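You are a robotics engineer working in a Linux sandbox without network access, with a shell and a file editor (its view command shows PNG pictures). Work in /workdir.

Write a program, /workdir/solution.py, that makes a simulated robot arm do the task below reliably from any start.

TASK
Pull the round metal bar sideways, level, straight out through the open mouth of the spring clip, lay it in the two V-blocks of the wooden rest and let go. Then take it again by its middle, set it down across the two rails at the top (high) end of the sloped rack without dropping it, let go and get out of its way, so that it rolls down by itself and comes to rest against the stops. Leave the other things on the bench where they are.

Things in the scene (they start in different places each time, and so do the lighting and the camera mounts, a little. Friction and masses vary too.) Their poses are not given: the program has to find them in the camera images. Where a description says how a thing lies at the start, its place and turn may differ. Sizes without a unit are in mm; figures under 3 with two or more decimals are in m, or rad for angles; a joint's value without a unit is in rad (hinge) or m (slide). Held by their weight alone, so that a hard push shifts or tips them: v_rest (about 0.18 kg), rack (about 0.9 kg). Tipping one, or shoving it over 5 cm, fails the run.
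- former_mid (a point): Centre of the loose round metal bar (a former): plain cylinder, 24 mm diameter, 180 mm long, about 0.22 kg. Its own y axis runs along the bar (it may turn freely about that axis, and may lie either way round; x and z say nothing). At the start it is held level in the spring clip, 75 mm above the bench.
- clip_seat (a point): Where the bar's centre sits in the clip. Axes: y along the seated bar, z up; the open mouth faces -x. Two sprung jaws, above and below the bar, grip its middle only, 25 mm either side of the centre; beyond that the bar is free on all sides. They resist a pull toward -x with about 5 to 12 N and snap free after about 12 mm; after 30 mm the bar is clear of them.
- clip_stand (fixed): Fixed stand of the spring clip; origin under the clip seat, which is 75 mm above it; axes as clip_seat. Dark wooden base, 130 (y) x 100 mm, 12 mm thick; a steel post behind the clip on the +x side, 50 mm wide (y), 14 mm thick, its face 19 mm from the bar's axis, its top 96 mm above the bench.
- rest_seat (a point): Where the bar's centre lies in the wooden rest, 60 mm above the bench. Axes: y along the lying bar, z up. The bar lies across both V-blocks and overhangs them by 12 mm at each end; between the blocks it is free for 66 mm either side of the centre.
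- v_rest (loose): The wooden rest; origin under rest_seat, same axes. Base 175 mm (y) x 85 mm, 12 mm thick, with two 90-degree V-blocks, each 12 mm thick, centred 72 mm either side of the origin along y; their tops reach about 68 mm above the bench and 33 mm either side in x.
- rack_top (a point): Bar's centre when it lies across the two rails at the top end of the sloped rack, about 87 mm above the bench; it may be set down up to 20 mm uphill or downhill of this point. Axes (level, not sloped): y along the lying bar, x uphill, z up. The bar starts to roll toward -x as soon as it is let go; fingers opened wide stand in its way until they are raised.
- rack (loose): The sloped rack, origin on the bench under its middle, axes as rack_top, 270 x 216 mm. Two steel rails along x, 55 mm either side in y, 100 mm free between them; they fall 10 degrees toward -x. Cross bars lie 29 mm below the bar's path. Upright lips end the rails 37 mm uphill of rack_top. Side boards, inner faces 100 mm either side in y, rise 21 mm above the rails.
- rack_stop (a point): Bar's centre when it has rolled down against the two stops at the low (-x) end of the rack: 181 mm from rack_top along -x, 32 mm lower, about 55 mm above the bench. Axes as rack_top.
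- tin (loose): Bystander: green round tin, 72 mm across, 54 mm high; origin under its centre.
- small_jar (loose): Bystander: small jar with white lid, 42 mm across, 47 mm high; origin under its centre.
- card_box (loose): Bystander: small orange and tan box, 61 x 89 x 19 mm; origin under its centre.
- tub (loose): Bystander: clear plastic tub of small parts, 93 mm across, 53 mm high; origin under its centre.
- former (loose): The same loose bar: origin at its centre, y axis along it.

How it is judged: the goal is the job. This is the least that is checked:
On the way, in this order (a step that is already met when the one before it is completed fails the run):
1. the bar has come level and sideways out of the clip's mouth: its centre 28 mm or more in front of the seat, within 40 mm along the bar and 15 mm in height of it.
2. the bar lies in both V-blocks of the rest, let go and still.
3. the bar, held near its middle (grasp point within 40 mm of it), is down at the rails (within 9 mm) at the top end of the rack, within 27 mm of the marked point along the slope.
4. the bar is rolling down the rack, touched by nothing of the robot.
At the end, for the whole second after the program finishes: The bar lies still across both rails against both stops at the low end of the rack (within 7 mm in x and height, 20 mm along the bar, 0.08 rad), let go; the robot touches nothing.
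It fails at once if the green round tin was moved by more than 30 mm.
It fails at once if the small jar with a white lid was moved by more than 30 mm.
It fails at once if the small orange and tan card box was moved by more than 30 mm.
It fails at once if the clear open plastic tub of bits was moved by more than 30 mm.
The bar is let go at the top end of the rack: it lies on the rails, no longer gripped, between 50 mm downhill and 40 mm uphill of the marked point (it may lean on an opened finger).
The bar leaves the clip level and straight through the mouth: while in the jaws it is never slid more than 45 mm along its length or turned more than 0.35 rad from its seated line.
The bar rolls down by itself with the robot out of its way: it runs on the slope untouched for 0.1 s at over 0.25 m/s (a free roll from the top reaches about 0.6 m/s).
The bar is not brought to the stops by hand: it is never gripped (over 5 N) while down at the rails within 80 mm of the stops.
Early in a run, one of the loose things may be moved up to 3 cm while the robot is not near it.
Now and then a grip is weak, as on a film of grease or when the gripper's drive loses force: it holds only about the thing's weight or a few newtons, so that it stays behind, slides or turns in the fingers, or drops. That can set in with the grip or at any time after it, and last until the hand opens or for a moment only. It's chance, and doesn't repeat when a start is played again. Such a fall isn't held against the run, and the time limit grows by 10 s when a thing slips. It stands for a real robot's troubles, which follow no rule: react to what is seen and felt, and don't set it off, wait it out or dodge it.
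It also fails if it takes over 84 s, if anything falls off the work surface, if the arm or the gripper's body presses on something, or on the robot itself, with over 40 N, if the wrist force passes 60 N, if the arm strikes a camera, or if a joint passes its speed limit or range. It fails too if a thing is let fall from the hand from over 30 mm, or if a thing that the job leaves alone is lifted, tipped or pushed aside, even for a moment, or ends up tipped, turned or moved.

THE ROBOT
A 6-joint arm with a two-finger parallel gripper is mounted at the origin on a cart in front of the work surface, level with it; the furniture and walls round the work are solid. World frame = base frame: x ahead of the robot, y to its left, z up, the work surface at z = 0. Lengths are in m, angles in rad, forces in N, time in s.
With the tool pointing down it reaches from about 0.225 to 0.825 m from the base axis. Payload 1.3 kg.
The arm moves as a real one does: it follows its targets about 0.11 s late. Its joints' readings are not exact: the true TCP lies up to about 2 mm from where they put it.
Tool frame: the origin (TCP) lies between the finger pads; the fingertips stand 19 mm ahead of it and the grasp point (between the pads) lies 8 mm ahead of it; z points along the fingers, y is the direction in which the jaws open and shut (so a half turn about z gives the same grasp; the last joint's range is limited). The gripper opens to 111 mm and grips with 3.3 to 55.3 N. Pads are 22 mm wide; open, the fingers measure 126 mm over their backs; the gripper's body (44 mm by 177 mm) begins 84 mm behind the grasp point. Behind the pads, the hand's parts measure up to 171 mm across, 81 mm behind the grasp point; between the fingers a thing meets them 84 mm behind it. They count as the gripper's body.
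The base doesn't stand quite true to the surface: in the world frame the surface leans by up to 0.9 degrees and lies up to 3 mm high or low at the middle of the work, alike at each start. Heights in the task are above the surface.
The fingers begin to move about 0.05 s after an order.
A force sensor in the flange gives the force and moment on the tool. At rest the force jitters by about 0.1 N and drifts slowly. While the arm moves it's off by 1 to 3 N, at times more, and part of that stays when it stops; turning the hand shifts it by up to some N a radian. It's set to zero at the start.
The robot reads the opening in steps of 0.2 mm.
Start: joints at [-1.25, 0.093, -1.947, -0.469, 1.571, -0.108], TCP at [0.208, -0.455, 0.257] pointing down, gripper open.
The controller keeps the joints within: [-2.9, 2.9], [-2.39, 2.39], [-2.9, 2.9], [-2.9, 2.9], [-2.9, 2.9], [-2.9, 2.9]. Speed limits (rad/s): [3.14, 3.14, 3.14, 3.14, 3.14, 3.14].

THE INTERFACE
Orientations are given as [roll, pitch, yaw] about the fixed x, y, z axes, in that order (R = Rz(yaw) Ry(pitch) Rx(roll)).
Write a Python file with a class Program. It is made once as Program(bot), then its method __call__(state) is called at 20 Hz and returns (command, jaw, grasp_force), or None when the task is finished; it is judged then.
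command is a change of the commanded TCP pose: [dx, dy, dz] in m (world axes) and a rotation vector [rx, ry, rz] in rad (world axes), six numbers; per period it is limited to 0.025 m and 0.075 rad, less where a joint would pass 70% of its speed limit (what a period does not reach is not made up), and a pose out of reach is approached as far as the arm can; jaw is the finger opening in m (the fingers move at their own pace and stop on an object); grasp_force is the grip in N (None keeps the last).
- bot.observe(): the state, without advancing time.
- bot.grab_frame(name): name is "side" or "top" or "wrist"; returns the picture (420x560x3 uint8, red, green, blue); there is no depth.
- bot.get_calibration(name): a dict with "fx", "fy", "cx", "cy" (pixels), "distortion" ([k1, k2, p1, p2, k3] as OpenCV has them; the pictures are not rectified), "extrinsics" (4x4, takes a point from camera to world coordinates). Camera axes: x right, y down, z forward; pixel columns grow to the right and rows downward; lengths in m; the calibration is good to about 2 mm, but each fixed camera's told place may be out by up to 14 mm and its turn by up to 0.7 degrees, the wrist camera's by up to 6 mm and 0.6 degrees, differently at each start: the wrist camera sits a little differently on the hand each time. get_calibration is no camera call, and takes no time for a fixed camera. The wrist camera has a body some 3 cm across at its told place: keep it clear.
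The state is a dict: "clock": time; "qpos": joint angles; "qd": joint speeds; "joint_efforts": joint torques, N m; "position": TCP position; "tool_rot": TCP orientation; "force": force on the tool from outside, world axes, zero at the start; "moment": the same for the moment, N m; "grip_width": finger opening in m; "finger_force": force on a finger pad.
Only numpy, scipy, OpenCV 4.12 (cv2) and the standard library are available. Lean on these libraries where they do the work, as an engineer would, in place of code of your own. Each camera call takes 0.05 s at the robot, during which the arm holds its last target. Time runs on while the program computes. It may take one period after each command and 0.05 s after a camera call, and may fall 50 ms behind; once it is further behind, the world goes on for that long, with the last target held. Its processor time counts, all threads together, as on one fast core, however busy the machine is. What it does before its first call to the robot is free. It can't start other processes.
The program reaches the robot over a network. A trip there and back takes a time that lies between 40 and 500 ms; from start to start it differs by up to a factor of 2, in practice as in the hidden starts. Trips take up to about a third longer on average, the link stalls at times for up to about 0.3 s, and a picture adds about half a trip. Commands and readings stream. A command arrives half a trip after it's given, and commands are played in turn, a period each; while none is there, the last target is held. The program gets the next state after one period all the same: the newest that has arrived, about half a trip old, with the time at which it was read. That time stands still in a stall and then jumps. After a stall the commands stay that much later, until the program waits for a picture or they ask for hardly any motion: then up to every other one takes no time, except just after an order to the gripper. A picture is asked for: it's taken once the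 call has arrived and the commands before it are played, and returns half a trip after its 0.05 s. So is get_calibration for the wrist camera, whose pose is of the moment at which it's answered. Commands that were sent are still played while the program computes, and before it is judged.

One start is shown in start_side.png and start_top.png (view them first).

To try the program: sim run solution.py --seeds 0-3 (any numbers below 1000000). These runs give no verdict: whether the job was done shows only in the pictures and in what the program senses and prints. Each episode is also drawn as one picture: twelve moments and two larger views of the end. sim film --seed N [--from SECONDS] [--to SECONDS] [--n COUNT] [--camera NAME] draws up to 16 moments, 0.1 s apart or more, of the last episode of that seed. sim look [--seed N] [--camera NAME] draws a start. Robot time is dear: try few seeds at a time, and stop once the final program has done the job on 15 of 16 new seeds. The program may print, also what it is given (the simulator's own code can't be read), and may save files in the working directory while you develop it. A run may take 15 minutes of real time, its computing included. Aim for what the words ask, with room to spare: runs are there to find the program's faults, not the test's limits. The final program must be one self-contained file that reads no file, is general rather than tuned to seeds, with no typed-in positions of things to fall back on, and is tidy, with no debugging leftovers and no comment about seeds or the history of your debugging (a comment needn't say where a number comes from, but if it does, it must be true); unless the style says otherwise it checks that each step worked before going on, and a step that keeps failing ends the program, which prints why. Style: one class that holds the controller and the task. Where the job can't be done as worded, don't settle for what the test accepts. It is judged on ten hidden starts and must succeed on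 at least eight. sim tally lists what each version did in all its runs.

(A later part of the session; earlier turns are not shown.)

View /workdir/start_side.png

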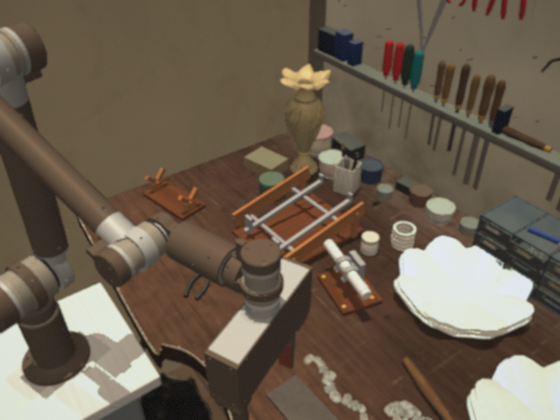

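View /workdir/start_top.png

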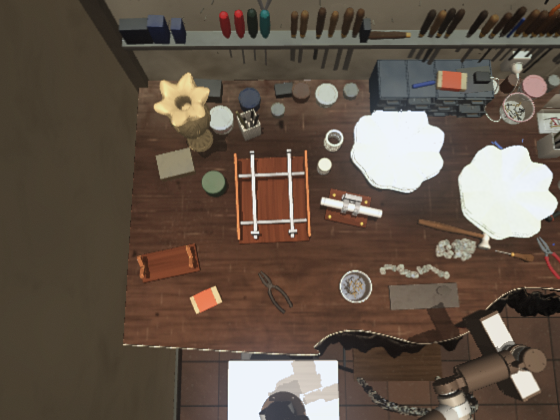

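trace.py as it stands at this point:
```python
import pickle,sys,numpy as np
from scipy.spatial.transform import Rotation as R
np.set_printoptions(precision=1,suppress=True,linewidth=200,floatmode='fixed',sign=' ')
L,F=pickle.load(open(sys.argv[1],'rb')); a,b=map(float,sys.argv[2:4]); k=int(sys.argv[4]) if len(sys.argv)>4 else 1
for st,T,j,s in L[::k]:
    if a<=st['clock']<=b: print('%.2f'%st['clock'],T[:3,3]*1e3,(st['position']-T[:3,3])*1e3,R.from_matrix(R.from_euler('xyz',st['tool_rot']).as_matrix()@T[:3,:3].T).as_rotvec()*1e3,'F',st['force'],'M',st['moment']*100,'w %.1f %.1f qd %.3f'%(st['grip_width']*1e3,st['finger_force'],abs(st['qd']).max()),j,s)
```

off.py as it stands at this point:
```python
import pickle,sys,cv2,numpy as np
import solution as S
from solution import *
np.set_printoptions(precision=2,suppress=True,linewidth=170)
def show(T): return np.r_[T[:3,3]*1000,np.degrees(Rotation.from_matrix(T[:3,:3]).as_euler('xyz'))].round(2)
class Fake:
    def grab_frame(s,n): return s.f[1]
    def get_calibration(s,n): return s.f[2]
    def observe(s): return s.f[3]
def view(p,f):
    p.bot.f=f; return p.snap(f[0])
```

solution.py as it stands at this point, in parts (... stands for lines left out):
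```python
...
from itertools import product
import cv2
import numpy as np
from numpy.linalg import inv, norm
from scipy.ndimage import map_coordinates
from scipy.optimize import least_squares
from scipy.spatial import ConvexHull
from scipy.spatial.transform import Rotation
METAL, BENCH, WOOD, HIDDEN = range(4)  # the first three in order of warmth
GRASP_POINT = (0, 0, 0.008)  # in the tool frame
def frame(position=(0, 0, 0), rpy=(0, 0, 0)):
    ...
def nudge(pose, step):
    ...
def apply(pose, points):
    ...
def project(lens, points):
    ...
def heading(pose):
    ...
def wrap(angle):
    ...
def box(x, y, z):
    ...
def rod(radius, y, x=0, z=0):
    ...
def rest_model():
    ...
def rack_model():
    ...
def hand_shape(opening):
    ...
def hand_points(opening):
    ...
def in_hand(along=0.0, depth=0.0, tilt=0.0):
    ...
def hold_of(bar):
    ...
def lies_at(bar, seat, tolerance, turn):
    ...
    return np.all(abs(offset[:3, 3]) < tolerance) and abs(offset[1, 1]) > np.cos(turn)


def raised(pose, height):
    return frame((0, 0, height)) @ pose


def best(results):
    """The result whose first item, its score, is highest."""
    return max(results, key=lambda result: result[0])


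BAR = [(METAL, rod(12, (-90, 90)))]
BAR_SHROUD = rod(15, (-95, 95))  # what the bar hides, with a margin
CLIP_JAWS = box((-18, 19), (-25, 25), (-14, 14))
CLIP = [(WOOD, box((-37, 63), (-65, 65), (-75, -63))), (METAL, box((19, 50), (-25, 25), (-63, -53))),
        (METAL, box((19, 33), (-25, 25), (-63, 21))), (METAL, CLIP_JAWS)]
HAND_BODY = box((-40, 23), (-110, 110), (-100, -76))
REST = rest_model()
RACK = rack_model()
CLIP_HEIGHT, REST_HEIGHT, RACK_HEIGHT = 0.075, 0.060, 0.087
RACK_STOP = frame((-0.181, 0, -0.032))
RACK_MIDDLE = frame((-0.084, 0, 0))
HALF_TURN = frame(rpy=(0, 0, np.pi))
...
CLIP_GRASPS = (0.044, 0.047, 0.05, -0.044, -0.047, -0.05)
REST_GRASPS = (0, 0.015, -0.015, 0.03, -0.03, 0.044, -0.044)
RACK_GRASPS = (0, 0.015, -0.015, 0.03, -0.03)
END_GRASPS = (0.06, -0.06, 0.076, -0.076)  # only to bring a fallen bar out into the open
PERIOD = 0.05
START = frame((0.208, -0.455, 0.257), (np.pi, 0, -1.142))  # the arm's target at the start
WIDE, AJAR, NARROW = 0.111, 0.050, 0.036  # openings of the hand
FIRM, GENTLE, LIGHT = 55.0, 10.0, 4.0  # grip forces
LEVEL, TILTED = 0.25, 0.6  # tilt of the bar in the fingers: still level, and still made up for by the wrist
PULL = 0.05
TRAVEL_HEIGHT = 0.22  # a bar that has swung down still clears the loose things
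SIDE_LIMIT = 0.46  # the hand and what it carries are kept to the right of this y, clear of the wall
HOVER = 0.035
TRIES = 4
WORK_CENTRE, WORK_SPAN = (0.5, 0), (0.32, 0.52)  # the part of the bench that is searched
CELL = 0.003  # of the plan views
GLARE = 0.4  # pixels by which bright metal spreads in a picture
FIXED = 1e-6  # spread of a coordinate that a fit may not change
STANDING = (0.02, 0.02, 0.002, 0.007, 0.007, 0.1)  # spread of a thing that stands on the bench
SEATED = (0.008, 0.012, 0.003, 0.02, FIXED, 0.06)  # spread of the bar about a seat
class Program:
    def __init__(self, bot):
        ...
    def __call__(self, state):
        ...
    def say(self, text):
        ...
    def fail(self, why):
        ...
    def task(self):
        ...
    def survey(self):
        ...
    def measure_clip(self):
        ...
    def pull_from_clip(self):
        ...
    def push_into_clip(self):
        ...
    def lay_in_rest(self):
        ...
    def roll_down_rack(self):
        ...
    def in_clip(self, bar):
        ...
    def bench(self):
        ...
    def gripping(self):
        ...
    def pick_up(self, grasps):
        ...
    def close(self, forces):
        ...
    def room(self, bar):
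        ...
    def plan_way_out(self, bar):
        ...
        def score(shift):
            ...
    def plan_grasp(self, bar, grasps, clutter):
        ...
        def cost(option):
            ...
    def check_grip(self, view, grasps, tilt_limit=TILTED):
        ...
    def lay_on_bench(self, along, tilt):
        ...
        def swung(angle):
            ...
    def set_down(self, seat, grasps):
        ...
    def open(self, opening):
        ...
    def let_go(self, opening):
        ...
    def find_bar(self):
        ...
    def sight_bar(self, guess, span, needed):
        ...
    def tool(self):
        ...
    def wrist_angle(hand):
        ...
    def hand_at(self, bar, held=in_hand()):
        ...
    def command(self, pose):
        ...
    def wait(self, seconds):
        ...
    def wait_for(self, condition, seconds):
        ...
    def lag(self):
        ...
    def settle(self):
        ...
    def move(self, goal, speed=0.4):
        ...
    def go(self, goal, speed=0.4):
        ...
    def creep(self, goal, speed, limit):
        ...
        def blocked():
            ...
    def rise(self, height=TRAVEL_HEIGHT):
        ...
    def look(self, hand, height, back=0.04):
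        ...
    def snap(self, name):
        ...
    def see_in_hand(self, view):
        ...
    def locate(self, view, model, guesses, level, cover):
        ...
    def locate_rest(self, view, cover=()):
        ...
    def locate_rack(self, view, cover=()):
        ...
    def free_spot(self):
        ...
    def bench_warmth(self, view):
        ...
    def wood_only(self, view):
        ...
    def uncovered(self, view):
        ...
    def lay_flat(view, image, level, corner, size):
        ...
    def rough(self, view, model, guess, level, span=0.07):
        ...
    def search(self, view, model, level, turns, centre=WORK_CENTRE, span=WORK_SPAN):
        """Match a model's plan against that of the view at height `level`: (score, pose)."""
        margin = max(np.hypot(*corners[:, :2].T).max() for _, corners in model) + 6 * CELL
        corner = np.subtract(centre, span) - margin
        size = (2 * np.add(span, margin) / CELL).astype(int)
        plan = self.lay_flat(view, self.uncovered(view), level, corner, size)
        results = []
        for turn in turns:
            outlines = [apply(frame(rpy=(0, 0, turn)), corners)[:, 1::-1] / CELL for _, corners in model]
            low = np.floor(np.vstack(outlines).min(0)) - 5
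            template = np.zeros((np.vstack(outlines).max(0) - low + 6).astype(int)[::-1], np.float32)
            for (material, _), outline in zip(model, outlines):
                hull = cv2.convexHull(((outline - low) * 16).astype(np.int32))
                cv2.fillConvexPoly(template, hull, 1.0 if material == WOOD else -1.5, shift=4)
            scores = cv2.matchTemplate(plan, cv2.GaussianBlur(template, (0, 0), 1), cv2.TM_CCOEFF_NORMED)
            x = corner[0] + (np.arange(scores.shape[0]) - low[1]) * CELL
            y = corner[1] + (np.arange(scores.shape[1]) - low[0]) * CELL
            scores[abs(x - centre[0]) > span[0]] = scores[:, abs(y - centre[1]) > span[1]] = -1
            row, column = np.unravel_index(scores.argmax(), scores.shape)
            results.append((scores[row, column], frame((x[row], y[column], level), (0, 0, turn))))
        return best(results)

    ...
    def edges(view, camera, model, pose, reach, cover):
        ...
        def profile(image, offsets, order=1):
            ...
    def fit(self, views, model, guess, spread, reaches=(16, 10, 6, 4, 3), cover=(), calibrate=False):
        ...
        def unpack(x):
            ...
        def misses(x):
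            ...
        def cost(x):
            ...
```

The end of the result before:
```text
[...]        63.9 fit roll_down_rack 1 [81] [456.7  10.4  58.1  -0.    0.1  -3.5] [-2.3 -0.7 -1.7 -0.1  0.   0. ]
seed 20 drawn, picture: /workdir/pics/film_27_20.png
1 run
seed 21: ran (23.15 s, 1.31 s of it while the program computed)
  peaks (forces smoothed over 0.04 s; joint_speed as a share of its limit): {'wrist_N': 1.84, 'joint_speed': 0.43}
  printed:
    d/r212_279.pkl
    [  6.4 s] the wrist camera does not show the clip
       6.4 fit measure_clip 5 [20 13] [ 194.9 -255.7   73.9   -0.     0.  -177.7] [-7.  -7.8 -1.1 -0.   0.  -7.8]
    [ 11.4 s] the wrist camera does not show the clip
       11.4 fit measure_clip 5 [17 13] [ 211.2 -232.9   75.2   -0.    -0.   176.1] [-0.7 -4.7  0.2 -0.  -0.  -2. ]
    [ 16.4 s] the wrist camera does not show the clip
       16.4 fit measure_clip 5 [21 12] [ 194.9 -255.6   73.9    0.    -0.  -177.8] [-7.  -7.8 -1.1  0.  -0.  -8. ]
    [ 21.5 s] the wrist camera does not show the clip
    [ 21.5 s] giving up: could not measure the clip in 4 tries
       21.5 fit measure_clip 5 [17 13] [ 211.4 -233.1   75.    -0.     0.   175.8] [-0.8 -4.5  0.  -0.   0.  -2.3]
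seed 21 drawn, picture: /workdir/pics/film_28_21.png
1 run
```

```bash
cd /workdir; python3 trace.py d/r503_290.pkl 11.9 14.8 4 | cut -c100-; cat > t4.py <<'E'
from off import *
import glob
I=[]
for fn in sorted(glob.glob('d/r*.pkl')):
    L,F=pickle.load(open(fn,'rb')); p=Program(Fake()); v=view(p,F[0]); out=[]
    for m,l in ((CLIP+BAR,.06),(REST,.02),(RACK,.05)):
        w=p.wood_only(v) if m is REST else dict(v)
        s,T=p.search(w,m,l,np.arange(-np.pi,np.pi,.08))
        w={**w,'cover':[apply(T,box((-60,60),(-100,100),(0,1)) if m is not RACK else box((-230,60),(-120,120),(0,1)))]}
        s2,T2=p.search(w,m,l,np.arange(-np.pi,np.pi,.08))
        out.append('%.2f %s | %.2f %s'%(s,(T[:2,3]*1e3).astype(int),s2,(T2[:2,3]*1e3).astype(int)))
    print(fn,*out,sep='    ')
L,F=pickle.load(open('d/r212_279.pkl','rb')); v=view(p,F[0])
cv2.imwrite('m.png',cv2.resize(np.hstack([F[0][1][...,::-1],cv2.cvtColor(np.clip(v['warmth']*200,0,255).astype(np.uint8),cv2.COLOR_GRAY2BGR)]),None,fx=1.6,fy=1.6))
E
python3 t4.py
```

View /workdir/m.png

```text
] w 36.6 0.0 qd 0.002 0.0 10.0
0.8] w 23.6 10.0 qd 0.009 0.0 10.0
0.5] w 23.6 11.8 qd 0.004 0.0 55.0
0.2] w 23.6 11.8 qd 0.001 0.0 55.0
1.6] w 23.6 11.8 qd 0.001 0.0 55.0
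2.5] w 23.6 11.8 qd 0.003 0.0 55.0
0.6] w 23.6 11.8 qd 0.002 0.0 55.0
1.0] w 23.6 11.8 qd 0.002 0.0 55.0
0.4] w 23.6 11.8 qd 0.002 0.036 55.0
] w 29.1 0.0 qd 0.023 0.036 55.0
] w 36.0 0.0 qd 0.005 0.036 55.0
] w 36.0 0.0 qd 0.003 0.0 10.0
] w 23.6 10.0 qd 0.120 0.0 10.0
2.6] w 23.6 10.0 qd 0.001 0.0 55.0
1.4] w 23.0 55.0 qd 0.001 0.0 55.0
d/r212_279.pkl    0.61 [ 212 -304] | 0.57 [ 593 -310]    0.97 [562 279] | 0.73 [ 262 -425]    0.86 [682  54] | 0.31 [541 234]
d/r413_239.pkl    0.87 [413 289] | 0.61 [ 200 -301]    0.97 [ 484 -239] | 0.63 [ 265 -278]    0.88 [712  54] | 0.33 [ 493 -191]
d/r425_314.pkl    0.84 [425 262] | 0.62 [ 191 -322]    0.97 [ 505 -314] | 0.66 [ 265 -263]    0.88 [682 -95] | 0.28 [478 219]
d/r452_275.pkl    0.86 [452 319] | 0.63 [ 209 -310]    0.97 [ 526 -275] | 0.65 [526  63]    0.87 [475  63] | 0.28 [397 303]
d/r461_231.pkl    0.75 [ 461 -271] | 0.59 [ 185 -313]    0.97 [484 231] | 0.65 [619 -35]    0.90 [670 -32] | 0.30 [364 219]
d/r485_342.pkl    0.83 [ 485 -214] | 0.57 [ 209 -208]    0.96 [532 342] | 0.66 [538  21]    0.89 [670  27] | 0.33 [ 538 -116]
d/r500_336.pkl    0.82 [ 500 -280] | 0.57 [ 203 -325]    0.95 [487 336] | 0.66 [553 -23]    0.86 [685 -17] | 0.28 [ 535 -434]
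d/r503_290.pkl    0.79 [503 238] | 0.58 [ 200 -328]    0.87 [ 487 -290] | 0.72 [ 250 -449]    0.83 [457  -5] | 0.29 [448 213]
d/r509_281.pkl    0.79 [509 298] | 0.62 [ 191 -298]    0.92 [ 529 -281] | 0.71 [ 238 -425]    0.86 [679   9] | 0.27 [574 270]
d/r515_300.pkl    0.80 [ 515 -304] | 0.60 [ 206 -307]    0.96 [511 300] | 0.64 [550  30]    0.86 [502  27] | 0.27 [ 181 -368]
d/r516_302.pkl    0.80 [ 515 -304] | 0.60 [ 206 -307]    0.96 [511 300] | 0.64 [550  30]    0.86 [502  27] | 0.27 [ 181 -368]
d/r536_315.pkl    0.72 [ 536 -271] | 0.56 [671 187]    0.97 [499 315] | 0.70 [547   9]    0.84 [499   6] | 0.32 [ 493 -221]
d/r539_269.pkl    0.80 [539 217] | 0.64 [ 197 -307]    0.97 [ 589 -269] | 0.69 [658  -5]    0.89 [715  -8] | 0.28 [ 244 -296]
d/r542_212.pkl    0.84 [542 301] | 0.59 [ 200 -301]    0.96 [ 553 -212] | 0.70 [604  30]    0.90 [652  30] | 0.26 [604 276]
d/r542_243.pkl    0.80 [ 542 -289] | 0.63 [ 197 -316]    0.97 [613 243] | 0.65 [ 271 -239]    0.89 [655  -2] | 0.28 [ 571 -326]
d/r548_240.pkl    0.78 [ 548 -304] | 0.55 [707 166]    0.97 [526 240] | 0.72 [562  -5]    0.85 [511  -8] | 0.27 [ 478 -377]
d/r557_275.pkl    0.79 [557 292] | 0.63 [ 212 -307]    0.97 [ 568 -275] | 0.72 [ 262 -428]    0.87 [652 -11] | 0.28 [ 262 -293]
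d/r560_212.pkl    0.80 [560 277] | 0.60 [ 215 -298]    0.97 [ 529 -212] | 0.68 [667  24]    0.90 [727  21] | 0.27 [ 517 -143]
d/r560_312.pkl    0.81 [ 560 -184] | 0.65 [ 191 -301]    0.95 [433 312] | 0.68 [520  45]    0.91 [649  42] | 0.32 [391 195]
d/r569_282.pkl    0.66 [ 569 -286] | 0.58 [ 203 -322]    0.98 [496 282] | 0.71 [ 253 -443]    0.86 [442  -5] | 0.30 [484 219]
d/r575_278.pkl    0.77 [575 337] | 0.55 [ 221 -214]    0.92 [ 622 -278] | 0.67 [ 634 -290]    0.87 [520  18] | 0.27 [631 312]
d/r578_339.pkl    0.79 [ 578 -229] | 0.61 [ 209 -313]    0.96 [511 339] | 0.68 [ 262 -431]    0.86 [703  15] | 0.33 [523 396]
d/r588_288.pkl    0.82 [590 205] | 0.59 [ 194 -292]    0.95 [ 481 -287] | 0.65 [556 -56]    0.85 [685 -68] | 0.29 [646 354]
```

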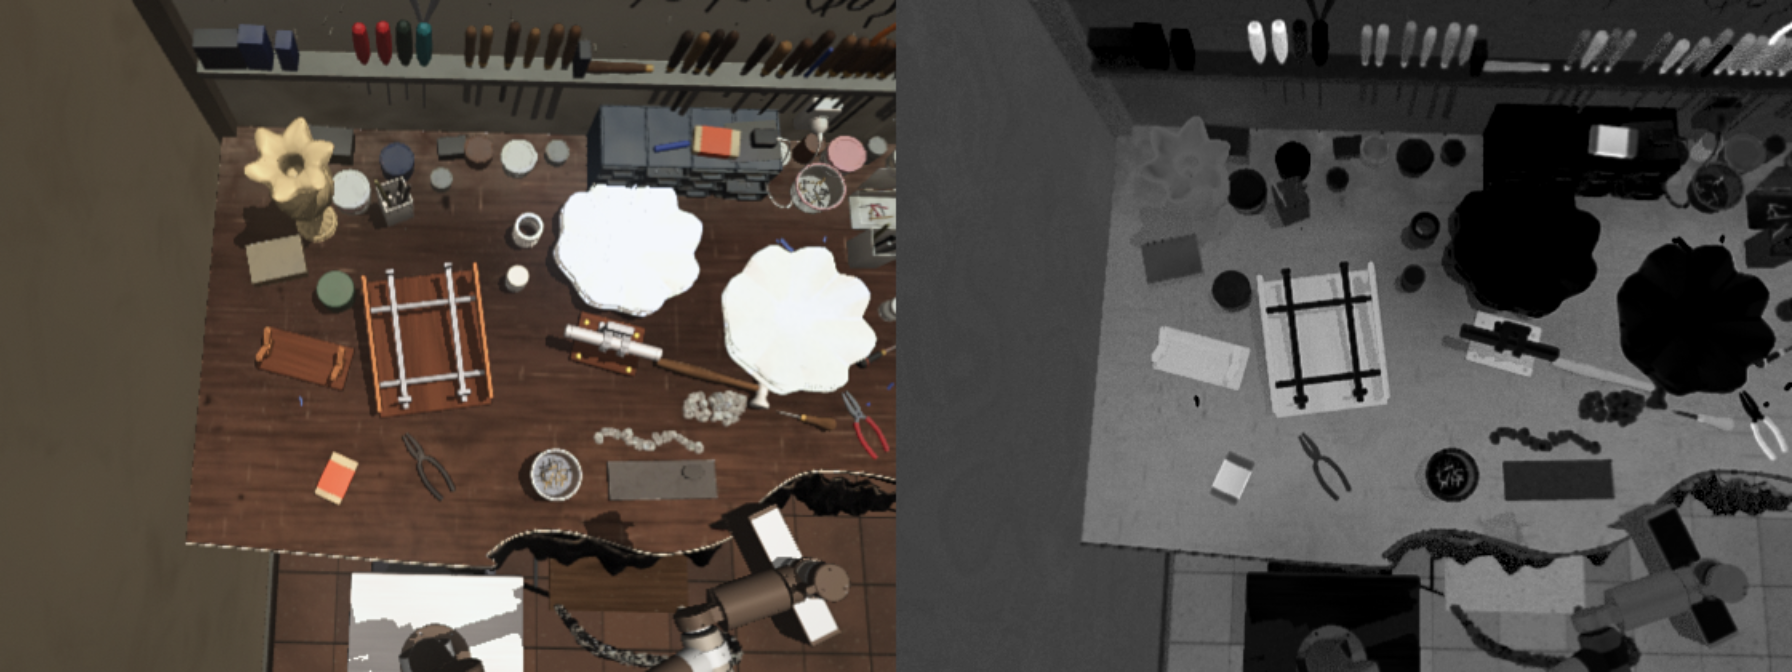

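```bash
cd /workdir; python3 - <<'E'
s=open('solution.py').read()
def rep(a,b,n=1):
    global s
    assert s.count(a)==n,(a,s.count(a)); s=s.replace(a,b)
rep("""            scores = cv2.matchTemplate(plan, cv2.GaussianBlur(template, (0, 0), 1), cv2.TM_CCOEFF_NORMED)
""","""            scores = correlate(plan, template)
""")
rep("def best(results):",'''def correlate(image, template):
    """Normalised correlation over the template's shape and a rim round it, whatever lies farther out."""
    mask = cv2.dilate((template != 0).astype(np.float32), cv2.getStructuringElement(cv2.MORPH_ELLIPSE, (9, 9)))
    template = cv2.GaussianBlur(template, (0, 0), 1)
    template = (template - template[mask > 0].mean()) * mask
    mean, square = (cv2.matchTemplate(power, mask / mask.sum(), cv2.TM_CCORR) for power in (image, image ** 2))
    spread = np.sqrt(np.maximum(square - mean ** 2, 0.05 ** 2))  # floored, so that faint patterns score low
    return cv2.matchTemplate(image, template, cv2.TM_CCORR) / (spread * norm(template) * np.sqrt(mask.sum()))


def best(results):''')
open('solution.py','w').write(s)
E
time python3 t4.py
```

```text
d/r212_279.pkl    0.66 [ 593 -310] | 0.65 [ 212 -304]    0.95 [562 279] | 0.61 [550  39]    0.86 [682  54] | 0.31 [ 256 -335]
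d/r413_239.pkl    0.87 [413 289] | 0.66 [ 200 -301]    0.96 [ 484 -239] | 0.62 [607  66]    0.88 [712  54] | 0.30 [ 244 -329]
d/r425_314.pkl    0.84 [425 262] | 0.67 [ 191 -325]    0.95 [ 505 -314] | 0.62 [577 -86]    0.89 [682 -95] | 0.30 [ 241 -311]
d/r452_275.pkl    0.86 [452 319] | 0.67 [ 209 -310]    0.95 [ 526 -275] | 0.61 [550  60]    0.87 [475  63] | 0.30 [400 306]
d/r461_231.pkl    0.78 [ 461 -271] | 0.63 [ 185 -313]    0.95 [487 231] | 0.59 [565 -77]    0.90 [670 -32] | 0.28 [ 505 -329]
d/r485_342.pkl    0.83 [ 485 -214] | 0.63 [ 209 -202]    0.94 [532 342] | 0.62 [562  21]    0.89 [670  27] | 0.33 [ 538 -116]
d/r500_336.pkl    0.82 [ 500 -280] | 0.61 [ 203 -325]    0.93 [487 336] | 0.58 [577 -23]    0.86 [685 -17] | 0.30 [ 451 -368]
d/r503_290.pkl    0.80 [503 238] | 0.63 [ 203 -328]    0.79 [ 487 -290] | 0.70 [ 247 -449]    0.83 [457  -5] | 0.29 [556 321]
d/r509_281.pkl    0.80 [509 298] | 0.67 [ 191 -301]    0.90 [ 529 -281] | 0.62 [547   0]    0.86 [679   9] | 0.32 [559 348]
d/r515_300.pkl    0.80 [ 515 -304] | 0.64 [ 206 -307]    0.94 [511 300] | 0.63 [574  30]    0.86 [502  27] | 0.29 [ 250 -335]
d/r516_302.pkl    0.80 [ 515 -304] | 0.64 [ 206 -307]    0.94 [511 300] | 0.63 [574  30]    0.86 [502  27] | 0.29 [ 250 -335]
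d/r536_315.pkl    0.74 [ 536 -271] | 0.62 [ 479 -517]    0.96 [499 315] | 0.63 [547   9]    0.85 [499   6] | 0.33 [ 493 -221]
d/r539_269.pkl    0.80 [539 217] | 0.69 [ 197 -310]    0.95 [ 589 -269] | 0.64 [607  -2]    0.90 [715  -8] | 0.30 [ 244 -296]
d/r542_212.pkl    0.84 [542 301] | 0.64 [ 479 -508]    0.94 [ 553 -212] | 0.64 [610  30]    0.90 [652  30] | 0.31 [589 351]
d/r542_243.pkl    0.80 [ 542 -289] | 0.68 [ 197 -319]    0.96 [613 243] | 0.57 [550  12]    0.90 [655  -2] | 0.30 [ 244 -347]
d/r548_240.pkl    0.79 [ 551 -304] | 0.63 [ 473 -511]    0.95 [529 240] | 0.68 [586  -5]    0.85 [511  -8] | 0.29 [ 247 -338]
d/r557_275.pkl    0.79 [557 292] | 0.67 [ 212 -307]    0.95 [ 568 -275] | 0.61 [523  12]    0.87 [652 -11] | 0.31 [ 262 -293]
d/r560_212.pkl    0.80 [560 274] | 0.64 [ 488 -502]    0.96 [ 529 -212] | 0.61 [619  24]    0.89 [727  21] | 0.30 [ 259 -332]
d/r560_312.pkl    0.84 [ 560 -187] | 0.69 [ 191 -301]    0.96 [433 312] | 0.63 [544  42]    0.91 [649  42] | 0.31 [ 247 -284]
d/r569_282.pkl    0.70 [ 569 -286] | 0.64 [ 203 -325]    0.97 [496 282] | 0.61 [493 -11]    0.87 [442  -5] | 0.29 [ 253 -308]
d/r575_278.pkl    0.77 [575 337] | 0.62 [ 488 -517]    0.87 [ 622 -278] | 0.62 [595   9]    0.87 [520  18] | 0.30 [520 315]
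d/r578_339.pkl    0.82 [ 578 -232] | 0.65 [ 212 -310]    0.94 [511 339] | 0.57 [598  15]    0.86 [703  15] | 0.32 [ 253 -341]
d/r588_288.pkl    0.83 [590 202] | 0.63 [ 194 -292]    0.93 [ 481 -287] | 0.67 [556 -53]    0.86 [685 -68] | 0.31 [637 351]

real	1m18.660s
user	1m18.959s
sys	0m0.466s
```

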